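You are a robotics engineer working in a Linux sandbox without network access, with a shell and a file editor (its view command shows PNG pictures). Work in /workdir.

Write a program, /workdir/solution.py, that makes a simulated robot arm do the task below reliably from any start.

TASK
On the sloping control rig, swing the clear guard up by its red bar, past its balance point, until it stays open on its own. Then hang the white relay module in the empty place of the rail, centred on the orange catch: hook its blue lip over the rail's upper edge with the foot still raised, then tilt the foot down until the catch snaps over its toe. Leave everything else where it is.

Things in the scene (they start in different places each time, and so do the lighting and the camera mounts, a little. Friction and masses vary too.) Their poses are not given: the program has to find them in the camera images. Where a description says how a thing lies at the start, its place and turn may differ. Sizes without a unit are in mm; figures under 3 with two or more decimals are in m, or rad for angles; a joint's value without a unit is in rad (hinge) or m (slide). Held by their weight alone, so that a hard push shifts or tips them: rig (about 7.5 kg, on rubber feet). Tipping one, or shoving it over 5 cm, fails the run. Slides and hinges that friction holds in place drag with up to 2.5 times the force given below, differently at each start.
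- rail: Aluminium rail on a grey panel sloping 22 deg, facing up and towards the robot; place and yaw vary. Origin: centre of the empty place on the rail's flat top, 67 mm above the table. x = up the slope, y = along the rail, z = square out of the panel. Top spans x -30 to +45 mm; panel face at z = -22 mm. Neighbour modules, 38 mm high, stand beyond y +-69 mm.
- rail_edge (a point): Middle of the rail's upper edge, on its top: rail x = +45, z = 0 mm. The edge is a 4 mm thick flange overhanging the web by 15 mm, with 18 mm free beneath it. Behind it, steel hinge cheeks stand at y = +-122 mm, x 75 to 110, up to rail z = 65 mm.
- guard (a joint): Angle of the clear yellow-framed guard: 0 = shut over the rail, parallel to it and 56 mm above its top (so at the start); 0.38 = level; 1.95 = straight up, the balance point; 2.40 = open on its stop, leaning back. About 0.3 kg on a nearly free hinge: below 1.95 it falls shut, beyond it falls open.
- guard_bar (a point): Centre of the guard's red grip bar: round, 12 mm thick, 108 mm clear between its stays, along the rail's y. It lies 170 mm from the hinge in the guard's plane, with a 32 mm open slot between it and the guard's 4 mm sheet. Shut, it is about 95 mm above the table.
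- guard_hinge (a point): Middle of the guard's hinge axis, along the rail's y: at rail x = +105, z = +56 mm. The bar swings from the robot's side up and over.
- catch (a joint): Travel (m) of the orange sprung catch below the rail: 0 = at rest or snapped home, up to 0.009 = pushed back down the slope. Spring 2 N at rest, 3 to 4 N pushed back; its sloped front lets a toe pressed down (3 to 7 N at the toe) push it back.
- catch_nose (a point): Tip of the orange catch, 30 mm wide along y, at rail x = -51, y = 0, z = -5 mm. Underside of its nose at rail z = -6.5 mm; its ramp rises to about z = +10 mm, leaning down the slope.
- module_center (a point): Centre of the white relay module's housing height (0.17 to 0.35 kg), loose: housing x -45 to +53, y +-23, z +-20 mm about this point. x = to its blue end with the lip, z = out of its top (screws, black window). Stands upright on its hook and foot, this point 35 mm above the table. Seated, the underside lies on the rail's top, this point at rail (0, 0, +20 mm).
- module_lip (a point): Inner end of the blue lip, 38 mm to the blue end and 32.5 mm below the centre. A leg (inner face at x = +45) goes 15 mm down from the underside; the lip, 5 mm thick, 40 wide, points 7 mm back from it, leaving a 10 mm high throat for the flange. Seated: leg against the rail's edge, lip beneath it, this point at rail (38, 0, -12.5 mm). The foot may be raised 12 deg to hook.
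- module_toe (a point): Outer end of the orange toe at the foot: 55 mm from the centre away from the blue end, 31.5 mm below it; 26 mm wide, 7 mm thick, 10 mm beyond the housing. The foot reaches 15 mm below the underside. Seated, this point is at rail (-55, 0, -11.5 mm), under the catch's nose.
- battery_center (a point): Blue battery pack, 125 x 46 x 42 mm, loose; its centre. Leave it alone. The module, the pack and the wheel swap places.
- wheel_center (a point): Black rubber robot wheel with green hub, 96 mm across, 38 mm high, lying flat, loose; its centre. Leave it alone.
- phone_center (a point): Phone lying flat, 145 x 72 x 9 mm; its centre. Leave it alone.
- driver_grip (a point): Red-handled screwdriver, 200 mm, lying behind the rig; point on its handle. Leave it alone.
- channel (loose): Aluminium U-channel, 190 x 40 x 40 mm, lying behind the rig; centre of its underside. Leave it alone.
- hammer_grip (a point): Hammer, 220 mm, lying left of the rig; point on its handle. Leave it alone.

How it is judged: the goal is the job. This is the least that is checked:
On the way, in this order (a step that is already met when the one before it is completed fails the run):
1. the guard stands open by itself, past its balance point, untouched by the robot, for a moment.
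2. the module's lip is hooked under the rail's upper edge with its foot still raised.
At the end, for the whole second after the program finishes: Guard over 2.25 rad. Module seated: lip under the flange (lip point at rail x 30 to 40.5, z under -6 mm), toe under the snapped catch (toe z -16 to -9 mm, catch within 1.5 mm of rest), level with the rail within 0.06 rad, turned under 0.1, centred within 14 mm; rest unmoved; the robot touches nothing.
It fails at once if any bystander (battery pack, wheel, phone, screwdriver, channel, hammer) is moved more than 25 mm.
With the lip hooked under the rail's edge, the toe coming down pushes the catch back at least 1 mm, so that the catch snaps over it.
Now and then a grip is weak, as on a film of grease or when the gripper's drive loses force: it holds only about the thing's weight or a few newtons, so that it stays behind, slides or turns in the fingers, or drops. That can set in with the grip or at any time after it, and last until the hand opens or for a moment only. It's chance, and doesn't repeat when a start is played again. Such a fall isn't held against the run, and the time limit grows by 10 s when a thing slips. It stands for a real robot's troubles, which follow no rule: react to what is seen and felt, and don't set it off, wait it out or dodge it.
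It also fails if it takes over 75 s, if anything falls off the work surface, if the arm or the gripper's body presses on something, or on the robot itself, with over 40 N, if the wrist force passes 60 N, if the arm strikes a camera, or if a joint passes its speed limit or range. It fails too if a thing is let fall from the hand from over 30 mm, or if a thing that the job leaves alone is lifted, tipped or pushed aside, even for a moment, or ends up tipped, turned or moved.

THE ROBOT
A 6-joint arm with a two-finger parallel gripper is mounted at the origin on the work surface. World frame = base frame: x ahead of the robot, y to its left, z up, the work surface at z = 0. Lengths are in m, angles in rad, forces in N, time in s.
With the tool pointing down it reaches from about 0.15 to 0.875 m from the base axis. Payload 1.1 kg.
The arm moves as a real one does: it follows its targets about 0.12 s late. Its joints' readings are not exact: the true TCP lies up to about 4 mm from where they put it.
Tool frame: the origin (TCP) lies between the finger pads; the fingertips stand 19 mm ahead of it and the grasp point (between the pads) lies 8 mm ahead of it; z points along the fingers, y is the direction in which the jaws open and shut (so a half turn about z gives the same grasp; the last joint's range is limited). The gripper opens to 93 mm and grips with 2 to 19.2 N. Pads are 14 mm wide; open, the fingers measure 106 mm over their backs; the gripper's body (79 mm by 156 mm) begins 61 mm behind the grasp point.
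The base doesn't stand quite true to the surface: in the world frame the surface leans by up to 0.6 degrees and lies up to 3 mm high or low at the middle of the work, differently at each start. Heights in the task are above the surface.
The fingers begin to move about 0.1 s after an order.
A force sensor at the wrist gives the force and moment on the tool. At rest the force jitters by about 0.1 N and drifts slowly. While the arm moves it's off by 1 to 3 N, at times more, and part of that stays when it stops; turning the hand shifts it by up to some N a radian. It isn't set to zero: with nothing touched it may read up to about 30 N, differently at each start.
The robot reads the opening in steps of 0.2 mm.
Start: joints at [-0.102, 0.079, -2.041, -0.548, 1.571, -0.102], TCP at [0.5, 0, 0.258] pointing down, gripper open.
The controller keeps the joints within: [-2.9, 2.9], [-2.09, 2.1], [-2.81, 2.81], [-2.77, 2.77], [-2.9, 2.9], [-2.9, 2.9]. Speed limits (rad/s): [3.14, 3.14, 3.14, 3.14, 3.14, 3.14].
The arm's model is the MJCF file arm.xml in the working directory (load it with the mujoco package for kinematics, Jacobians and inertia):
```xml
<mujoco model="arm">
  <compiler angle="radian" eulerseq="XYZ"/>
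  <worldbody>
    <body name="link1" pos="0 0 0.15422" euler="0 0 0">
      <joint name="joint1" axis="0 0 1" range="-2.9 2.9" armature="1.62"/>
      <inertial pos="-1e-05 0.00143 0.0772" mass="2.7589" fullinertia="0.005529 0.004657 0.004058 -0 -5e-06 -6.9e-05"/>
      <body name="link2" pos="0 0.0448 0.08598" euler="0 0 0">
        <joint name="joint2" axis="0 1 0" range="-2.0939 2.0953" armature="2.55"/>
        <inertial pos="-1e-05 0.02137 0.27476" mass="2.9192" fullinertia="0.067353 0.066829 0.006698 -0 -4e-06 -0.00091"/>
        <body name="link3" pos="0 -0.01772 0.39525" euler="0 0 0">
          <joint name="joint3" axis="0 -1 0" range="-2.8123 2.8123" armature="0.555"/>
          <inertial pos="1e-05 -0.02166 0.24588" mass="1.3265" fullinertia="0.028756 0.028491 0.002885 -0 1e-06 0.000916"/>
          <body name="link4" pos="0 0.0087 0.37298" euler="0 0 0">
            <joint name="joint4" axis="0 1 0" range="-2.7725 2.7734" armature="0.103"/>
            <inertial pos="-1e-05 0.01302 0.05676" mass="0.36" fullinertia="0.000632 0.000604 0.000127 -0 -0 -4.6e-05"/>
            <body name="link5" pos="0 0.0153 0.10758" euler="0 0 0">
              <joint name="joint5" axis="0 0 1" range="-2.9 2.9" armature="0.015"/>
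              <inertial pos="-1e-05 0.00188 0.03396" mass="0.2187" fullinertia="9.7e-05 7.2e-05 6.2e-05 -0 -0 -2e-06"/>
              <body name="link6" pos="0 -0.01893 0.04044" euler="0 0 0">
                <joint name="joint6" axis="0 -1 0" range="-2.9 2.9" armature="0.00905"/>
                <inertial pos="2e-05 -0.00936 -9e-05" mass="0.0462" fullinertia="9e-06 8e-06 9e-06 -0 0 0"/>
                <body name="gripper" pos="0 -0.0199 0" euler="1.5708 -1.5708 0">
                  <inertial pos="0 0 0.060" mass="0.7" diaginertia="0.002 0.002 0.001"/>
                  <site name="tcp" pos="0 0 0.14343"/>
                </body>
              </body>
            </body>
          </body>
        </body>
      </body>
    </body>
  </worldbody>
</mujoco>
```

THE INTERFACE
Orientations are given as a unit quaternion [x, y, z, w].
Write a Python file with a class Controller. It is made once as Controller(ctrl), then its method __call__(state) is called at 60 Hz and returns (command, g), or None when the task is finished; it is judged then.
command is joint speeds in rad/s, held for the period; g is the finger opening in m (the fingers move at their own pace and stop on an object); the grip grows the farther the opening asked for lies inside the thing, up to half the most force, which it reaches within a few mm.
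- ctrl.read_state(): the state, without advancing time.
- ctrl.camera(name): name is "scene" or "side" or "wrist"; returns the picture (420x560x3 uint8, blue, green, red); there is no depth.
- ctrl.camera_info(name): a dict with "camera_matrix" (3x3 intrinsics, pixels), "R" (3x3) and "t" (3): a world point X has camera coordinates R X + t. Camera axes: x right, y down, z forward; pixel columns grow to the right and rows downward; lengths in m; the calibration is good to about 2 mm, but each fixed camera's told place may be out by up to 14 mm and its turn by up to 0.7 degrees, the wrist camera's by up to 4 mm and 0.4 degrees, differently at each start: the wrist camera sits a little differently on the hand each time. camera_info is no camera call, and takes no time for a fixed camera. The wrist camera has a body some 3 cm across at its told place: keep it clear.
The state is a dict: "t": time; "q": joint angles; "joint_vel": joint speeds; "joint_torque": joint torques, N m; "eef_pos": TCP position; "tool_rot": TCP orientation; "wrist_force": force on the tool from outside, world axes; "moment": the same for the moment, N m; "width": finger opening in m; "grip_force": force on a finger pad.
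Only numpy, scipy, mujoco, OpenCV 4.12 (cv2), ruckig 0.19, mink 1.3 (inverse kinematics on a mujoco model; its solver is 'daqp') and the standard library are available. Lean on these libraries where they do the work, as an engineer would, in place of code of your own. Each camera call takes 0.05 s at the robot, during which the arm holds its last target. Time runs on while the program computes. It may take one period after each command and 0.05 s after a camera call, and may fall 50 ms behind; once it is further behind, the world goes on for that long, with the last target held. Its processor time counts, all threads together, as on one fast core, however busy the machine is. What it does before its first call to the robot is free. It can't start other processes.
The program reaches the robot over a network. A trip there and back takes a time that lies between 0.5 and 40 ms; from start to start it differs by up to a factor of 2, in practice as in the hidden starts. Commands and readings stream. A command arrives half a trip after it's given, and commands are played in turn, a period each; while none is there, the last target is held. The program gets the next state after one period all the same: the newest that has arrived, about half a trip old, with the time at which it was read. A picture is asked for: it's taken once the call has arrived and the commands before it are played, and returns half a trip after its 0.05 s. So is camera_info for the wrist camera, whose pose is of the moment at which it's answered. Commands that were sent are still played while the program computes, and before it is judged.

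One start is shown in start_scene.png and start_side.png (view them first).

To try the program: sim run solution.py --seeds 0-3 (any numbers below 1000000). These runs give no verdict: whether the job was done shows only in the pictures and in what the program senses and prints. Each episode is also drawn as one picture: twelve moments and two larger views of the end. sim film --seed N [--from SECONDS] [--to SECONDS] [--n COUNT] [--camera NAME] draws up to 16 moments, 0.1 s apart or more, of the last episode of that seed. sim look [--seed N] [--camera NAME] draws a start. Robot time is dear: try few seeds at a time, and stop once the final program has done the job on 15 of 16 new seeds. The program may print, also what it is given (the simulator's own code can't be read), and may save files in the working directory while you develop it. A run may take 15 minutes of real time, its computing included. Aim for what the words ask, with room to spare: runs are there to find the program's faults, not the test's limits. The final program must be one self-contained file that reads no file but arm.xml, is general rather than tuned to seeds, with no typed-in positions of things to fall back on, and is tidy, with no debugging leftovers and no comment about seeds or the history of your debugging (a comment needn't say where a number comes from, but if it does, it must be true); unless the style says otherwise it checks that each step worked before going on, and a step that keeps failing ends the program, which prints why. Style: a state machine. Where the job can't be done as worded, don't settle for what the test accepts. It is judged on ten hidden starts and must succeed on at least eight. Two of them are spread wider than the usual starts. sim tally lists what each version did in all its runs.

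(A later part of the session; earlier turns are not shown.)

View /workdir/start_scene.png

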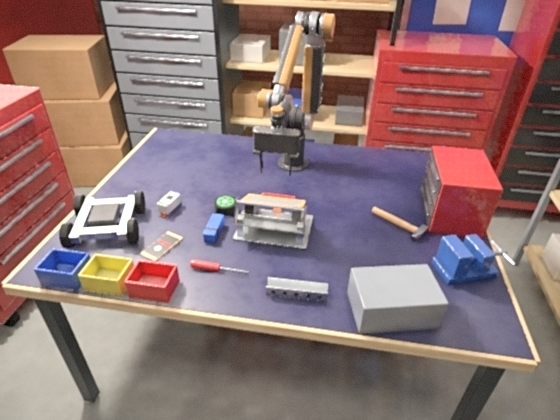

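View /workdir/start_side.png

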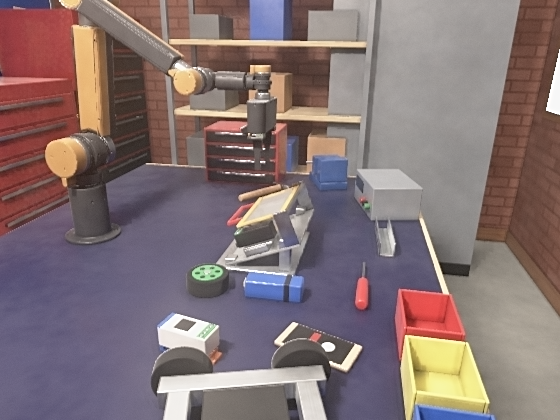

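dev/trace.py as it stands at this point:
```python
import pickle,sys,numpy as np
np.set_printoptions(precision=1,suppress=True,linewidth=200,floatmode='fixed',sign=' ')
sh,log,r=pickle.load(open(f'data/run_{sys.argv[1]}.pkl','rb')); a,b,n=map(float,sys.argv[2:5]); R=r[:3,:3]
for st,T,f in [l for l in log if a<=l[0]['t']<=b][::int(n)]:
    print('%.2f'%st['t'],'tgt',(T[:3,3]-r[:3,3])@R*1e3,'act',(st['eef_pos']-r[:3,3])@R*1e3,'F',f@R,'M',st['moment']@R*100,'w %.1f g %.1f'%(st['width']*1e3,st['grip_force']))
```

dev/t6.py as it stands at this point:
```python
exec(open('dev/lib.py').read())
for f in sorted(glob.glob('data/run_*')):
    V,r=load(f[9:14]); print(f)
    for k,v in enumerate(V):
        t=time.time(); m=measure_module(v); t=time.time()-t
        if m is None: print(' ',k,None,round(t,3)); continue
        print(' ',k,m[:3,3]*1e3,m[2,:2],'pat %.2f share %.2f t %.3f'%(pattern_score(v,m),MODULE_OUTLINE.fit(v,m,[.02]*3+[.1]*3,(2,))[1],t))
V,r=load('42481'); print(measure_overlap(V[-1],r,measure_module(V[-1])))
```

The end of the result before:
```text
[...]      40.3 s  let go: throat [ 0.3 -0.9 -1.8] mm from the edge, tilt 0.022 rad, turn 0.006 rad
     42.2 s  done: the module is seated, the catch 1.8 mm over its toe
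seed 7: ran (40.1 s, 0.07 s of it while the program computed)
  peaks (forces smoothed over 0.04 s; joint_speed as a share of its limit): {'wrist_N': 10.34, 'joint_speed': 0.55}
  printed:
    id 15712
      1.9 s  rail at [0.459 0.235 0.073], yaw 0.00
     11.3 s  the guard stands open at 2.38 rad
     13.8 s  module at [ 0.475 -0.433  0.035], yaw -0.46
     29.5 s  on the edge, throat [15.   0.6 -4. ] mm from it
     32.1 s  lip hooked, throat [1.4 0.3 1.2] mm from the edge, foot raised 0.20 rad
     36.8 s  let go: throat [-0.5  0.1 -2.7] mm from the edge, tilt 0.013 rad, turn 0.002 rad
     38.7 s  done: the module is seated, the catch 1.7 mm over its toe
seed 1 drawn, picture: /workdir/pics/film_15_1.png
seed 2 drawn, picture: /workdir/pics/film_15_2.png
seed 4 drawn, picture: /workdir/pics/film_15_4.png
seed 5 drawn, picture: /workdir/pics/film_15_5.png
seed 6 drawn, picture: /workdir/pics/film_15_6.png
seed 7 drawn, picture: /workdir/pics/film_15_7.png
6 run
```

```bash
cd /workdir; python dev/trace.py 16006 37.7 39.5 4; echo; python dev/trace.py 60154 28.8 30.5 4; echo;  python dev/trace.py 30065 26.5 33.5 10; echo; python dev/trace.py 27526 29.2 33.8 6
cat > dev/t7.py <<'E'
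exec(open('dev/lib.py').read())
o=[]
for f in sorted(glob.glob('data/run_*')):
  V,r=load(f[9:14])
  for k,v in enumerate(V):
    c=(inv(r)@v.camera)[:3,3]
    if k>8 and abs(c[0]+.053)<.01 and abs(c[1]+.07)<.02:
        m=measure_module(v); im=rect(v,r@shift(z=-.005),-.096,-.04,-.021,.021,.0001)
        if m is None: print(f,k,'no module'); o.append(v.image); continue
        x=apply(inv(r)@m,[0,0,.02])[0]; ov=measure_overlap(v,r,m); print(f,k,to_vector(inv(r)@m)*1e3,'top x %.1f overlap %.1f'%(x*1e3,ov*1e3))
        for xx,col in ((x-.055,(0,255,0)),(ov+x-.055-CATCH_LENGTH,(255,0,0))): u=int((xx+.096)/.0001); cv2.line(im,(u,0),(u,120),col,2)
        cv2.putText(im,f[9:14]+':%d'%k,(5,20),0,.7,(0,255,255),2); o.append(im)
o=[cv2.resize(i,None,fx=.7,fy=.7) for i in o]
while len(o)%4: o.append(0*o[0])
cv2.imwrite('m.png',np.vstack([np.hstack(o[i:i+4]) for i in range(0,len(o),4)]))
E
python dev/t7.py
```

View /workdir/m.png

```text
37.70 tgt [ 10.5   1.0  37.6] act [ 12.1   1.0  37.6] F [-0.0  0.1 -0.3] M [-2.1 32.6 -2.2] w 46.0 g 9.6
37.77 tgt [  9.9   1.0  37.7] act [ 11.4   1.0  37.7] F [ 0.4  0.0 -0.2] M [-3.1 31.7 -2.8] w 46.0 g 9.6
37.83 tgt [  9.2   1.0  37.9] act [ 10.8   1.0  37.8] F [ 0.0 -0.1 -0.3] M [-2.1 32.4 -0.8] w 46.0 g 9.6
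37.90 tgt [  8.6   1.0  38.0] act [ 10.1   1.0  38.0] F [-0.2 -0.3 -0.4] M [-3.9 31.5 -1.2] w 46.0 g 9.6
37.97 tgt [  7.9   1.0  38.2] act [  9.5   1.0  38.1] F [-0.1 -0.3 -0.3] M [-3.7 33.4 -2.4] w 46.0 g 9.6
38.03 tgt [  7.3   1.0  38.3] act [  8.8   1.0  38.2] F [-0.2 -0.2 -0.2] M [-3.5 33.6 -1.0] w 46.0 g 9.6
38.10 tgt [  6.6   1.0  38.4] act [  8.2   1.0  38.4] F [ 0.5 -0.2 -0.3] M [-2.5  8.0 -1.6] w 46.0 g 9.6
38.17 tgt [  6.0   1.0  38.6] act [  8.1   1.0  38.7] F [ 1.4 -0.3 -0.5] M [-3.6  1.8 -0.5] w 46.0 g 9.6
38.23 tgt [  5.3   1.0  38.7] act [  7.5   1.0  38.9] F [ 1.7 -0.4 -0.5] M [-4.7  3.4 -0.8] w 46.0 g 9.6
38.30 tgt [  4.7   1.0  38.8] act [  6.7   1.0  39.0] F [ 1.5 -0.4 -0.4] M [-3.4  4.0 -1.9] w 46.0 g 9.6
38.37 tgt [  4.0   1.0  39.0] act [  5.9   1.0  39.0] F [ 1.7 -0.4 -0.8] M [-4.9  3.3 -1.3] w 46.0 g 9.6
38.43 tgt [  3.4   1.0  39.1] act [  5.3   1.0  39.2] F [ 2.2 -0.3 -0.6] M [-7.5 -8.6 -1.6] w 46.0 g 9.6
38.50 tgt [  2.7   1.0  39.2] act [  5.1   1.0  39.6] F [ 2.7 -0.1 -0.3] M [ -2.8 -18.5  -0.1] w 46.0 g 9.6
38.57 tgt [  4.4   1.0  38.9] act [  4.7   1.0  39.9] F [ 3.4 -0.2 -0.1] M [ -6.4 -27.5  -0.7] w 46.0 g 9.6
38.63 tgt [  4.4   1.0  38.9] act [  4.6   1.0  40.0] F [ 3.5 -0.3  0.3] M [ -6.0 -23.1  -1.8] w 46.0 g 9.6
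38.70 tgt [  4.4   1.0  38.9] act [  4.6   1.0  40.0] F [ 3.1 -0.4  0.8] M [ -7.4 -11.7  -1.3] w 46.0 g 9.6
38.77 tgt [  4.4   1.0  38.9] act [  4.6   1.1  39.9] F [ 2.5 -0.1  0.7] M [-5.8 -6.8 -0.7] w 46.0 g 9.6
38.89 tgt [  4.4   1.0  38.9] act [  4.7   1.1  39.9] F [ 1.9 -0.3  0.7] M [-7.0  1.3 -0.5] w 46.0 g 9.6
38.96 tgt [  4.4   1.0  38.9] act [  4.7   1.1  39.9] F [ 1.6 -0.5  0.5] M [-8.3  3.9  0.2] w 46.0 g 9.6
39.02 tgt [  4.4   1.0  38.9] act [  4.6   1.2  39.7] F [ 1.0  0.1  2.3] M [-4.4 24.2 -2.0] w 52.3 g 0.0
39.09 tgt [  4.4   1.0  38.9] act [  4.5   1.3  39.6] F [ 1.2 -0.0  2.3] M [-1.3 24.1 -2.0] w 65.1 g 0.0
39.16 tgt [  4.4   1.0  38.9] act [  4.6   1.3  39.4] F [ 1.2  0.2  2.4] M [-3.2 24.5 -3.1] w 68.9 g 0.0
39.23 tgt [  4.4   1.0  38.9] act [  4.6   1.3  39.3] F [ 1.2  0.1  2.6] M [-2.2 25.2 -3.7] w 69.7 g 0.0
39.29 tgt [  4.5   1.0  39.4] act [  4.6   1.3  39.3] F [ 1.1  0.0  2.4] M [-2.3 23.8 -2.4] w 69.8 g 0.0
39.36 tgt [  5.0   1.0  41.5] act [  4.5   1.3  39.2] F [ 1.0  0.0  2.5] M [-5.1 25.9 -2.2] w 70.0 g 0.0
39.42 tgt [  6.1   0.9  46.2] act [  4.1   1.2  39.1] F [ 0.9 -0.1  2.6] M [-1.4 24.8 -1.5] w 70.0 g 0.0
39.49 tgt [  7.7   0.9  53.3] act [  4.5   1.1  41.1] F [ 0.5 -0.1  1.6] M [-3.3 24.0 -2.5] w 70.0 g 0.0

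28.80 tgt [  8.7   1.9  34.7] act [ 10.3   1.8  34.6] F [-0.3 -0.0  0.0] M [-36.7  11.2  21.2] w 46.0 g 9.6
28.87 tgt [  8.1   1.9  34.8] act [  9.6   1.8  34.7] F [ 0.2 -0.1 -0.2] M [-37.4  11.7  19.9] w 46.0 g 9.6
28.93 tgt [  7.4   1.9  34.9] act [  9.0   1.9  34.9] F [-0.2 -0.1 -0.0] M [-35.6  13.5  20.7] w 46.0 g 9.6
29.00 tgt [  6.8   1.9  35.1] act [  8.3   1.9  35.0] F [-0.1  0.0 -0.3] M [-36.8  11.4  18.5] w 46.0 g 9.6
29.07 tgt [  6.1   1.9  35.2] act [  7.7   1.9  35.1] F [ 0.0 -0.1 -0.3] M [-37.7   9.0  20.8] w 46.0 g 9.6
29.13 tgt [  5.5   1.9  35.3] act [  7.0   1.9  35.3] F [ 0.1  0.1 -0.4] M [-36.1  11.6  18.7] w 46.0 g 9.6
29.20 tgt [  4.8   1.9  35.5] act [  6.3   1.9  35.4] F [-0.0 -0.2 -0.1] M [-36.3  11.0  20.1] w 46.0 g 9.6
29.27 tgt [  4.2   1.9  35.6] act [  5.7   1.9  35.5] F [ 0.4  0.3 -0.1] M [-35.0  11.4  17.9] w 46.0 g 9.6
29.33 tgt [  3.5   1.9  35.7] act [  5.3   1.9  35.8] F [ 1.1  0.2 -0.5] M [-36.4 -13.1  20.7] w 46.0 g 9.6
29.40 tgt [  2.8   1.9  35.9] act [  5.2   1.9  36.1] F [ 1.8 -0.1 -0.8] M [-36.2 -23.6  21.6] w 46.0 g 9.6
29.47 tgt [  2.2   1.9  36.0] act [  4.5   1.9  36.2] F [ 1.7  0.0 -0.9] M [-35.1 -22.2  21.6] w 46.0 g 9.6
29.53 tgt [  1.5   1.9  36.1] act [  3.6   1.8  36.3] F [ 1.8 -0.0 -1.0] M [-36.5 -20.9  22.9] w 46.0 g 9.6
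29.60 tgt [  0.9   1.9  36.3] act [  2.8   1.9  36.3] F [ 1.9 -0.1 -0.6] M [-34.7 -21.2  22.0] w 46.0 g 9.6
29.67 tgt [  0.2   1.9  36.4] act [  2.4   1.9  36.6] F [ 2.4 -0.0 -0.6] M [-35.7 -35.2  21.5] w 46.0 g 9.6
29.73 tgt [  1.8   1.9  36.1] act [  2.1   1.9  36.9] F [ 3.1 -0.1 -0.1] M [-35.9 -45.8  23.7] w 46.0 g 9.6
29.80 tgt [  1.8   1.9  36.1] act [  2.0   1.9  37.0] F [ 3.0 -0.1  0.1] M [-36.8 -44.2  22.9] w 46.0 g 9.6
29.87 tgt [  1.8   1.9  36.1] act [  2.0   1.9  36.9] F [ 2.9 -0.3  0.9] M [-36.2 -35.0  22.5] w 46.0 g 9.6
29.93 tgt [  1.8   1.9  36.1] act [  2.0   1.9  36.9] F [ 2.8 -0.3  1.2] M [-37.2 -32.2  22.5] w 46.0 g 9.6
30.06 tgt [  1.8   1.9  36.1] act [  2.1   1.9  36.8] F [ 2.5 -0.3  1.1] M [-36.4 -24.4  23.5] w 46.0 g 9.6
30.12 tgt [  1.8   1.9  36.1] act [  2.1   1.9  36.8] F [ 2.2 -0.1  1.1] M [-37.4 -22.4  21.5] w 46.0 g 9.6
30.19 tgt [  1.8   1.9  36.1] act [  2.0   1.9  36.8] F [ 1.2 -0.2  3.0] M [-37.6   2.9  22.0] w 52.3 g 0.0
30.26 tgt [  1.8   1.9  36.1] act [  2.0   1.9  36.8] F [ 1.3 -0.2  3.1] M [-36.5   1.8  19.4] w 65.1 g 0.0
30.32 tgt [  1.8   1.9  36.1] act [  2.0   1.9  36.8] F [ 1.2 -0.0  3.1] M [-35.7   2.3  20.6] w 68.9 g 0.0
30.39 tgt [  1.8   1.9  36.1] act [  2.1   1.9  36.7] F [ 1.2  0.0  3.1] M [-35.6   1.0  20.1] w 69.7 g 0.0
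30.46 tgt [  1.9   1.9  36.5] act [  2.1   1.9  36.5] F [ 1.4  0.0  3.0] M [-36.8   1.7  20.1] w 69.8 g 0.0

26.51 tgt [ 20.7   2.5  46.1] act [ 21.3   2.5  47.3] F [-0.1 -0.0  0.3] M [ 11.1  60.4 -11.3] w 46.0 g 9.6
26.68 tgt [ 20.5   2.5  44.9] act [ 20.5   2.5  46.0] F [ 0.1  0.3  0.0] M [ 11.2  61.0 -10.1] w 46.0 g 9.6
26.84 tgt [ 20.3   2.5  43.8] act [ 19.9   2.5  44.7] F [ 0.1  0.1  0.3] M [ 12.3  63.0 -11.6] w 46.0 g 9.6
27.01 tgt [ 20.0   2.5  42.6] act [ 20.1   2.5  43.7] F [ 0.2  0.1  0.0] M [ 11.5  61.2 -11.9] w 46.0 g 9.6
27.18 tgt [ 19.8   2.5  41.5] act [ 20.0   2.5  42.6] F [ 0.3 -0.1  0.1] M [10.4 61.9 -9.9] w 46.0 g 9.6
27.34 tgt [ 19.5   2.5  40.4] act [ 19.9   2.5  41.5] F [ 0.4 -0.2  0.6] M [ 10.5  59.8 -10.6] w 46.0 g 9.6
27.51 tgt [ 19.5   2.5  40.3] act [ 19.9   2.5  40.6] F [ 0.0  0.2  2.0] M [ 15.4  62.3 -10.1] w 46.0 g 9.6
27.73 tgt [ 19.5   2.5  40.3] act [ 20.0   2.5  40.5] F [ 0.5  0.3  2.7] M [ 17.6  57.6 -12.2] w 46.0 g 9.6
27.90 tgt [ 19.5   2.5  40.3] act [ 20.0   2.5  40.4] F [ 1.1  0.1  2.7] M [ 14.7  35.3 -13.8] w 66.5 g 0.0
28.07 tgt [ 19.5   2.5  40.5] act [ 19.9   2.5  40.3] F [ 1.0  0.1  2.6] M [ 15.8  35.4 -12.8] w 69.8 g 0.0
28.23 tgt [ 17.8   1.7  49.2] act [ 19.9   2.4  41.7] F [ 1.3  0.2  2.1] M [ 16.2  34.0 -14.4] w 70.0 g 0.0
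28.40 tgt [13.6 -0.1 70.1] act [ 16.9   1.4  53.7] F [ 1.8 -0.2  2.0] M [ 16.8  33.7 -12.4] w 70.0 g 0.0
28.57 tgt [10.4 -1.5 86.4] act [13.5 -0.4 75.1] F [ 0.6  0.2  2.8] M [ 15.2  33.9 -12.3] w 70.0 g 0.0
28.73 tgt [ 9.8 -1.7 89.2] act [11.4 -1.5 88.5] F [ 0.5  0.1  2.1] M [ 16.1  34.4 -12.6] w 70.0 g 0.0
28.90 tgt [ 9.8 -1.7 89.2] act [10.3 -1.7 89.5] F [ 1.1 -0.0  2.4] M [ 13.3  35.0 -12.6] w 70.0 g 0.0
29.12 tgt [ 9.8 -1.7 89.2] act [10.1 -1.7 89.4] F [ 0.1 -0.2 -0.0] M [ 14.3  34.2 -12.3] w 70.0 g 0.0
29.28 tgt [ 7.3 -0.8 85.5] act [ 9.2 -2.0 88.4] F [-0.1 -0.2  0.4] M [ 14.4  33.9 -14.4] w 70.0 g 0.0
29.45 tgt [  0.5   1.7  75.6] act [ 4.0 -1.6 81.7] F [ 0.4 -0.1  0.7] M [ 13.7  33.3 -13.7] w 70.0 g 0.0
29.62 tgt [-2.1  2.6 71.9] act [-1.1  1.2 74.2] F [ 0.7  0.0 -0.4] M [ 16.1  28.3 -16.5] w 70.0 g 0.0
29.78 tgt [-2.1  2.6 69.8] act [-2.6  2.0 71.8] F [ 0.3 -0.2  0.1] M [ 15.2  28.8 -18.5] w 70.0 g 0.0
29.95 tgt [-1.9  2.7 58.5] act [-1.3  2.2 68.8] F [ 0.0  0.4  0.5] M [ 16.5  26.9 -19.2] w 70.0 g 0.0
30.12 tgt [-1.7  2.9 45.2] act [-1.6  2.5 55.9] F [-0.2  0.2 -0.7] M [ 15.4  27.5 -18.2] w 70.0 g 0.0
30.28 tgt [-1.4  3.0 32.2] act [-1.5  2.8 42.1] F [ 0.6  0.1  0.4] M [ 15.0  25.9 -18.6] w 70.0 g 0.0
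30.45 tgt [-1.3  3.0 26.9] act [-1.6  3.0 30.3] F [-0.3  0.2  0.0] M [ 15.8  27.8 -18.7] w 70.0 g 0.0
30.62 tgt [-1.3  3.0 26.9] act [-1.3  3.0 27.0] F [-0.2  0.0  0.0] M [ 14.8  27.7 -19.2] w 68.9 g 0.0
30.78 tgt [-1.3  3.0 26.9] act [-1.1  3.1 27.1] F [-0.1 -0.2  0.0] M [ 19.0  32.2 -19.2] w 46.0 g 9.6
30.95 tgt [-1.3  3.0 26.9] act [-1.1  3.0 27.1] F [-0.1 -0.6  0.4] M [  5.9  34.7 -18.1] w 46.0 g 9.6
31.17 tgt [-1.3  3.0 26.9] act [-1.1  3.0 27.1] F [-0.1 -0.5  0.5] M [  3.0  33.7 -18.1] w 46.0 g 9.6
31.33 tgt [-1.3  3.0 26.9] act [-1.1  3.0 27.1] F [-0.2 -0.7  0.5] M [ -5.6  34.8 -19.9] w 46.0 g 9.6
31.50 tgt [-1.4  3.0 26.9] act [-1.1  3.1 27.1] F [-0.0  0.0  0.1] M [ -5.2  35.2 -19.3] w 46.0 g 9.6
31.67 tgt [-2.8  3.0 26.9] act [-1.0  3.2 27.2] F [-0.5  0.2 -1.1] M [  5.4  43.5 -17.5] w 46.0 g 9.6
31.83 tgt [-4.5  3.0 26.9] act [-1.6  3.3 27.6] F [ 1.1  0.6 -1.7] M [  9.0   7.6 -19.4] w 46.0 g 9.6
32.00 tgt [-6.1  3.0 26.9] act [-3.5  3.3 27.7] F [ 1.5  0.9 -0.6] M [ 11.1   2.3 -19.3] w 46.0 g 9.6
32.17 tgt [-7.8  3.0 26.8] act [-5.7  3.3 27.5] F [ 1.7  0.8  0.0] M [  8.9   3.8 -19.2] w 46.0 g 9.6
32.33 tgt [-9.4  3.0 26.8] act [-7.8  3.4 27.2] F [ 1.6  0.6  0.1] M [ 11.6   4.6 -19.5] w 46.0 g 9.6
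32.50 tgt [-9.7  3.0 26.8] act [-9.2  3.3 27.1] F [ 1.8  1.5 -0.2] M [ 22.1   2.6 -19.7] w 46.0 g 9.6
32.67 tgt [-9.7  3.0 26.8] act [-9.4  3.3 27.1] F [ 1.9  1.9 -0.3] M [ 28.6   1.3 -19.2] w 46.0 g 9.6
32.83 tgt [-9.7  3.0 26.8] act [-9.4  3.2 27.1] F [ 2.0  1.9 -0.4] M [ 28.1   0.5 -18.9] w 46.0 g 9.6
33.10 tgt [-9.7  3.0 26.8] act [-9.4  3.0 27.1] F [ 2.0  1.7 -0.4] M [ 29.1   0.1 -17.6] w 46.0 g 9.6
33.27 tgt [-9.7  3.0 26.8] act [-10.2   2.7  26.8] F [-0.0  0.8 -0.6] M [ 15.6  26.6 -20.0] w 67.5 g 0.0
33.43 tgt [-9.7  3.0 27.3] act [-10.2   2.6  26.8] F [ 0.2  0.8 -0.6] M [ 15.1  25.8 -18.3] w 69.8 g 0.0

29.20 tgt [  8.7   1.3  38.1] act [ 10.3   1.3  38.2] F [ 0.1 -0.4  0.2] M [12.1 31.6 -3.1] w 46.0 g 9.6
29.30 tgt [  7.7   1.3  38.3] act [  9.4   1.3  38.4] F [-0.1 -0.4 -0.1] M [11.9 30.7 -3.7] w 46.0 g 9.6
29.40 tgt [  6.7   1.3  38.5] act [  8.4   1.3  38.6] F [ 0.0 -0.2  0.0] M [11.8 31.4 -4.0] w 46.0 g 9.6
29.50 tgt [  5.8   1.3  38.7] act [  7.5   1.3  38.9] F [ 0.9 -0.3 -0.4] M [12.2  1.1 -3.5] w 46.0 g 9.6
29.60 tgt [  4.8   1.3  38.9] act [  7.5   1.3  39.4] F [ 2.7 -0.1 -1.3] M [ 12.4 -31.0  -3.9] w 46.0 g 9.6
29.70 tgt [  7.0   1.3  38.4] act [  7.5   1.3  39.7] F [ 4.1 -0.1 -1.9] M [ 13.2 -51.8  -3.9] w 46.0 g 9.6
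29.80 tgt [  7.0   1.3  38.4] act [  7.5   1.3  39.5] F [ 2.9 -0.2  0.0] M [ 10.7 -30.6  -5.1] w 46.0 g 9.6
29.95 tgt [  7.0   1.3  38.4] act [  7.5   1.3  39.4] F [ 2.4 -0.3  0.0] M [ 11.0 -24.6  -4.1] w 46.0 g 9.6
30.05 tgt [  7.0   1.3  38.3] act [  7.5   1.3  39.4] F [ 2.3 -0.4  0.2] M [  9.5 -19.2  -4.4] w 46.0 g 9.6
30.15 tgt [  6.8   1.3  38.0] act [  7.5   1.3  39.3] F [ 2.1 -0.4  0.1] M [  9.5 -10.0  -3.9] w 46.0 g 9.6
30.25 tgt [  6.5   1.3  37.4] act [  7.5   1.4  38.8] F [-0.0  0.1  0.2] M [10.9 27.1 -3.2] w 46.0 g 9.6
30.35 tgt [  6.0   1.3  36.5] act [  7.1   1.4  38.1] F [ 0.3 -0.2  0.2] M [11.9 28.0 -3.9] w 46.0 g 9.6
30.45 tgt [  5.5   1.3  35.6] act [  6.5   1.4  37.1] F [ 0.1 -0.2 -0.1] M [11.1 30.2 -4.6] w 46.0 g 9.6
30.55 tgt [  5.0   1.3  34.7] act [  6.0   1.4  36.2] F [-0.2  0.0  0.7] M [11.7 31.6 -4.6] w 46.0 g 9.6
30.65 tgt [  4.5   1.3  34.1] act [  5.9   1.4  35.5] F [-0.0 -0.3  2.1] M [13.1 22.6 -4.8] w 46.0 g 9.6
30.75 tgt [  4.1   1.3  33.5] act [  5.9   1.4  35.0] F [ 1.7 -0.2  2.0] M [12.9  8.4 -4.3] w 46.0 g 9.6
30.85 tgt [  3.6   1.3  32.9] act [  5.4   1.3  34.4] F [ 2.0 -0.3  1.9] M [11.9  6.5 -5.0] w 46.0 g 9.6
30.95 tgt [  3.1   1.3  32.3] act [  4.9   1.3  33.8] F [ 2.3 -0.5  2.4] M [13.0  1.3 -3.9] w 46.0 g 9.6
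31.05 tgt [  2.7   1.3  31.7] act [  4.3   1.3  33.2] F [ 2.6 -0.3  2.5] M [11.2 -0.9 -3.8] w 46.0 g 9.6
31.15 tgt [  2.2   1.3  31.0] act [  3.8   1.3  32.5] F [ 2.8 -0.3  2.8] M [11.5 -4.6 -4.0] w 46.0 g 9.6
31.25 tgt [  1.8   1.3  30.4] act [  3.1   1.3  31.7] F [ 2.9 -0.3  1.0] M [ 14.3 -20.9  -3.0] w 46.0 g 9.6
31.35 tgt [  1.4   1.3  29.8] act [  2.6   1.3  31.1] F [ 3.3 -0.5  1.8] M [ 13.5 -19.2  -4.3] w 46.0 g 9.6
31.45 tgt [  1.0   1.3  29.1] act [  2.1   1.3  30.4] F [ 3.2 -0.1  2.3] M [ 12.8 -21.1  -3.4] w 46.0 g 9.6
31.55 tgt [  0.6   1.3  28.5] act [  1.7   1.3  29.8] F [ 2.8 -0.1  2.0] M [ 13.5 -19.9  -4.7] w 46.0 g 9.6
31.65 tgt [  0.3   1.3  28.1] act [  1.2   1.3  29.2] F [ 3.2 -0.2  2.7] M [ 13.7 -22.1  -3.5] w 46.0 g 9.6
31.75 tgt [  0.1   1.3  27.8] act [  0.5   1.3  28.4] F [ 2.5 -0.3  2.8] M [12.0  7.4 -5.2] w 46.0 g 9.6
31.85 tgt [  0.0   1.3  27.7] act [-0.5  1.3 27.8] F [ 0.7 -0.0  2.8] M [16.9 21.8 -5.6] w 46.0 g 9.6
31.95 tgt [  0.0   1.3  27.6] act [-0.5  1.3 27.7] F [-0.6 -0.2  4.2] M [15.8 46.1 -4.7] w 46.0 g 9.6
32.05 tgt [  0.0   1.3  27.2] act [-0.5  1.3 27.7] F [-1.2 -0.1  3.9] M [16.9 52.1 -2.7] w 46.0 g 9.6
32.15 tgt [  0.0   1.3  26.5] act [-0.5  1.3 27.7] F [-1.6 -0.3  5.6] M [18.0 60.1 -2.8] w 46.0 g 9.6
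32.25 tgt [  0.0   1.3  27.6] act [-0.3  1.4 27.6] F [-2.6 -0.7 10.9] M [22.1 70.5 -1.1] w 46.0 g 9.6
32.35 tgt [  0.0   1.3  27.6] act [-0.2  1.4 27.6] F [-2.4 -0.4 11.2] M [24.3 68.6 -1.0] w 46.0 g 9.6
32.45 tgt [  0.0   1.3  27.6] act [-0.2  1.4 27.6] F [-2.0 -0.2 10.0] M [ 26.0  60.4   0.4] w 46.0 g 9.6
32.55 tgt [-0.5  1.3 27.6] act [-0.2  1.4 27.6] F [-1.9 -0.2  9.8] M [25.2 59.6 -1.2] w 46.0 g 9.6
32.65 tgt [-1.3  1.3 27.6] act [-0.2  1.4 27.6] F [-1.9 -0.4  9.9] M [25.7 57.6 -1.2] w 46.0 g 9.6
32.75 tgt [-2.1  1.3 27.6] act [-0.3  1.4 27.7] F [ 0.9  0.1  5.3] M [22.8 23.0 -6.5] w 46.0 g 9.6
32.85 tgt [-2.9  1.3 27.6] act [-0.9  1.3 27.8] F [ 2.7  0.5  1.5] M [ 22.0 -14.0  -3.6] w 46.0 g 9.6
32.95 tgt [-3.7  1.3 27.6] act [-1.1  1.1 28.1] F [ 4.8  0.2 -0.9] M [ 15.7 -47.2  -3.3] w 46.0 g 9.6
33.05 tgt [-0.8  1.3 27.6] act [-1.1  1.1 28.3] F [ 5.5  0.1 -0.3] M [ 12.0 -47.9  -5.3] w 46.0 g 9.6
33.15 tgt [-0.8  1.3 27.6] act [-1.1  1.1 27.9] F [ 3.0 -0.6  3.9] M [  9.4 -16.2  -3.0] w 46.0 g 9.6
33.31 tgt [-0.8  1.3 27.6] act [-1.0  1.1 27.8] F [ 2.3 -1.1  5.5] M [ 2.2 -3.7 -4.5] w 46.0 g 9.6
33.41 tgt [-0.8  1.3 27.6] act [-1.2  1.3 27.7] F [ 1.6 -0.9  4.7] M [11.8 19.1 -3.8] w 47.0 g 0.0
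33.51 tgt [-0.8  1.3 27.6] act [-1.4  1.3 27.5] F [ 1.0 -0.1  3.1] M [11.3 19.6 -3.1] w 65.1 g 0.0
33.61 tgt [-0.8  1.3 27.6] act [-1.4  1.3 27.5] F [ 0.9 -0.0  3.1] M [10.2 20.3 -4.1] w 69.5 g 0.0
33.71 tgt [-0.9  1.3 28.0] act [-1.3  1.3 27.5] F [ 0.9 -0.2  3.2] M [ 9.4 20.6 -2.7] w 69.8 g 0.0
data/run_15712.pkl 14 [ 2.29  2.39 16.49 24.92 12.53  3.22] top x 2.5 overlap 1.7
data/run_16006.pkl 19 [ 0.86  2.86 15.57  4.1  -7.67  1.91] top x 0.7 overlap 1.5
data/run_27526.pkl 14 [ 3.49  5.58 15.66 11.11 -9.55 -0.73] top x 3.3 overlap 1.0
data/run_27526.pkl 20 [ 3.35  3.45 15.82  7.88 -6.41 -3.22] top x 3.2 overlap 1.0
data/run_30065.pkl 19 [-0.36  3.47 15.86 12.45 17.35  7.26] top x -0.0 overlap 1.8
data/run_42481.pkl 16 [ 0.8   3.25 16.57 15.38 -4.78  6.87] top x 0.7 overlap 2.5
data/run_60154.pkl 17 [-3.63 -1.58 16.47 26.24 23.82  5.41] top x -3.2 overlap 1.7
data/run_89290.pkl 14 [ 5.39  1.57 16.02 10.92 -1.07  1.32] top x 5.4 overlap 1.9
```

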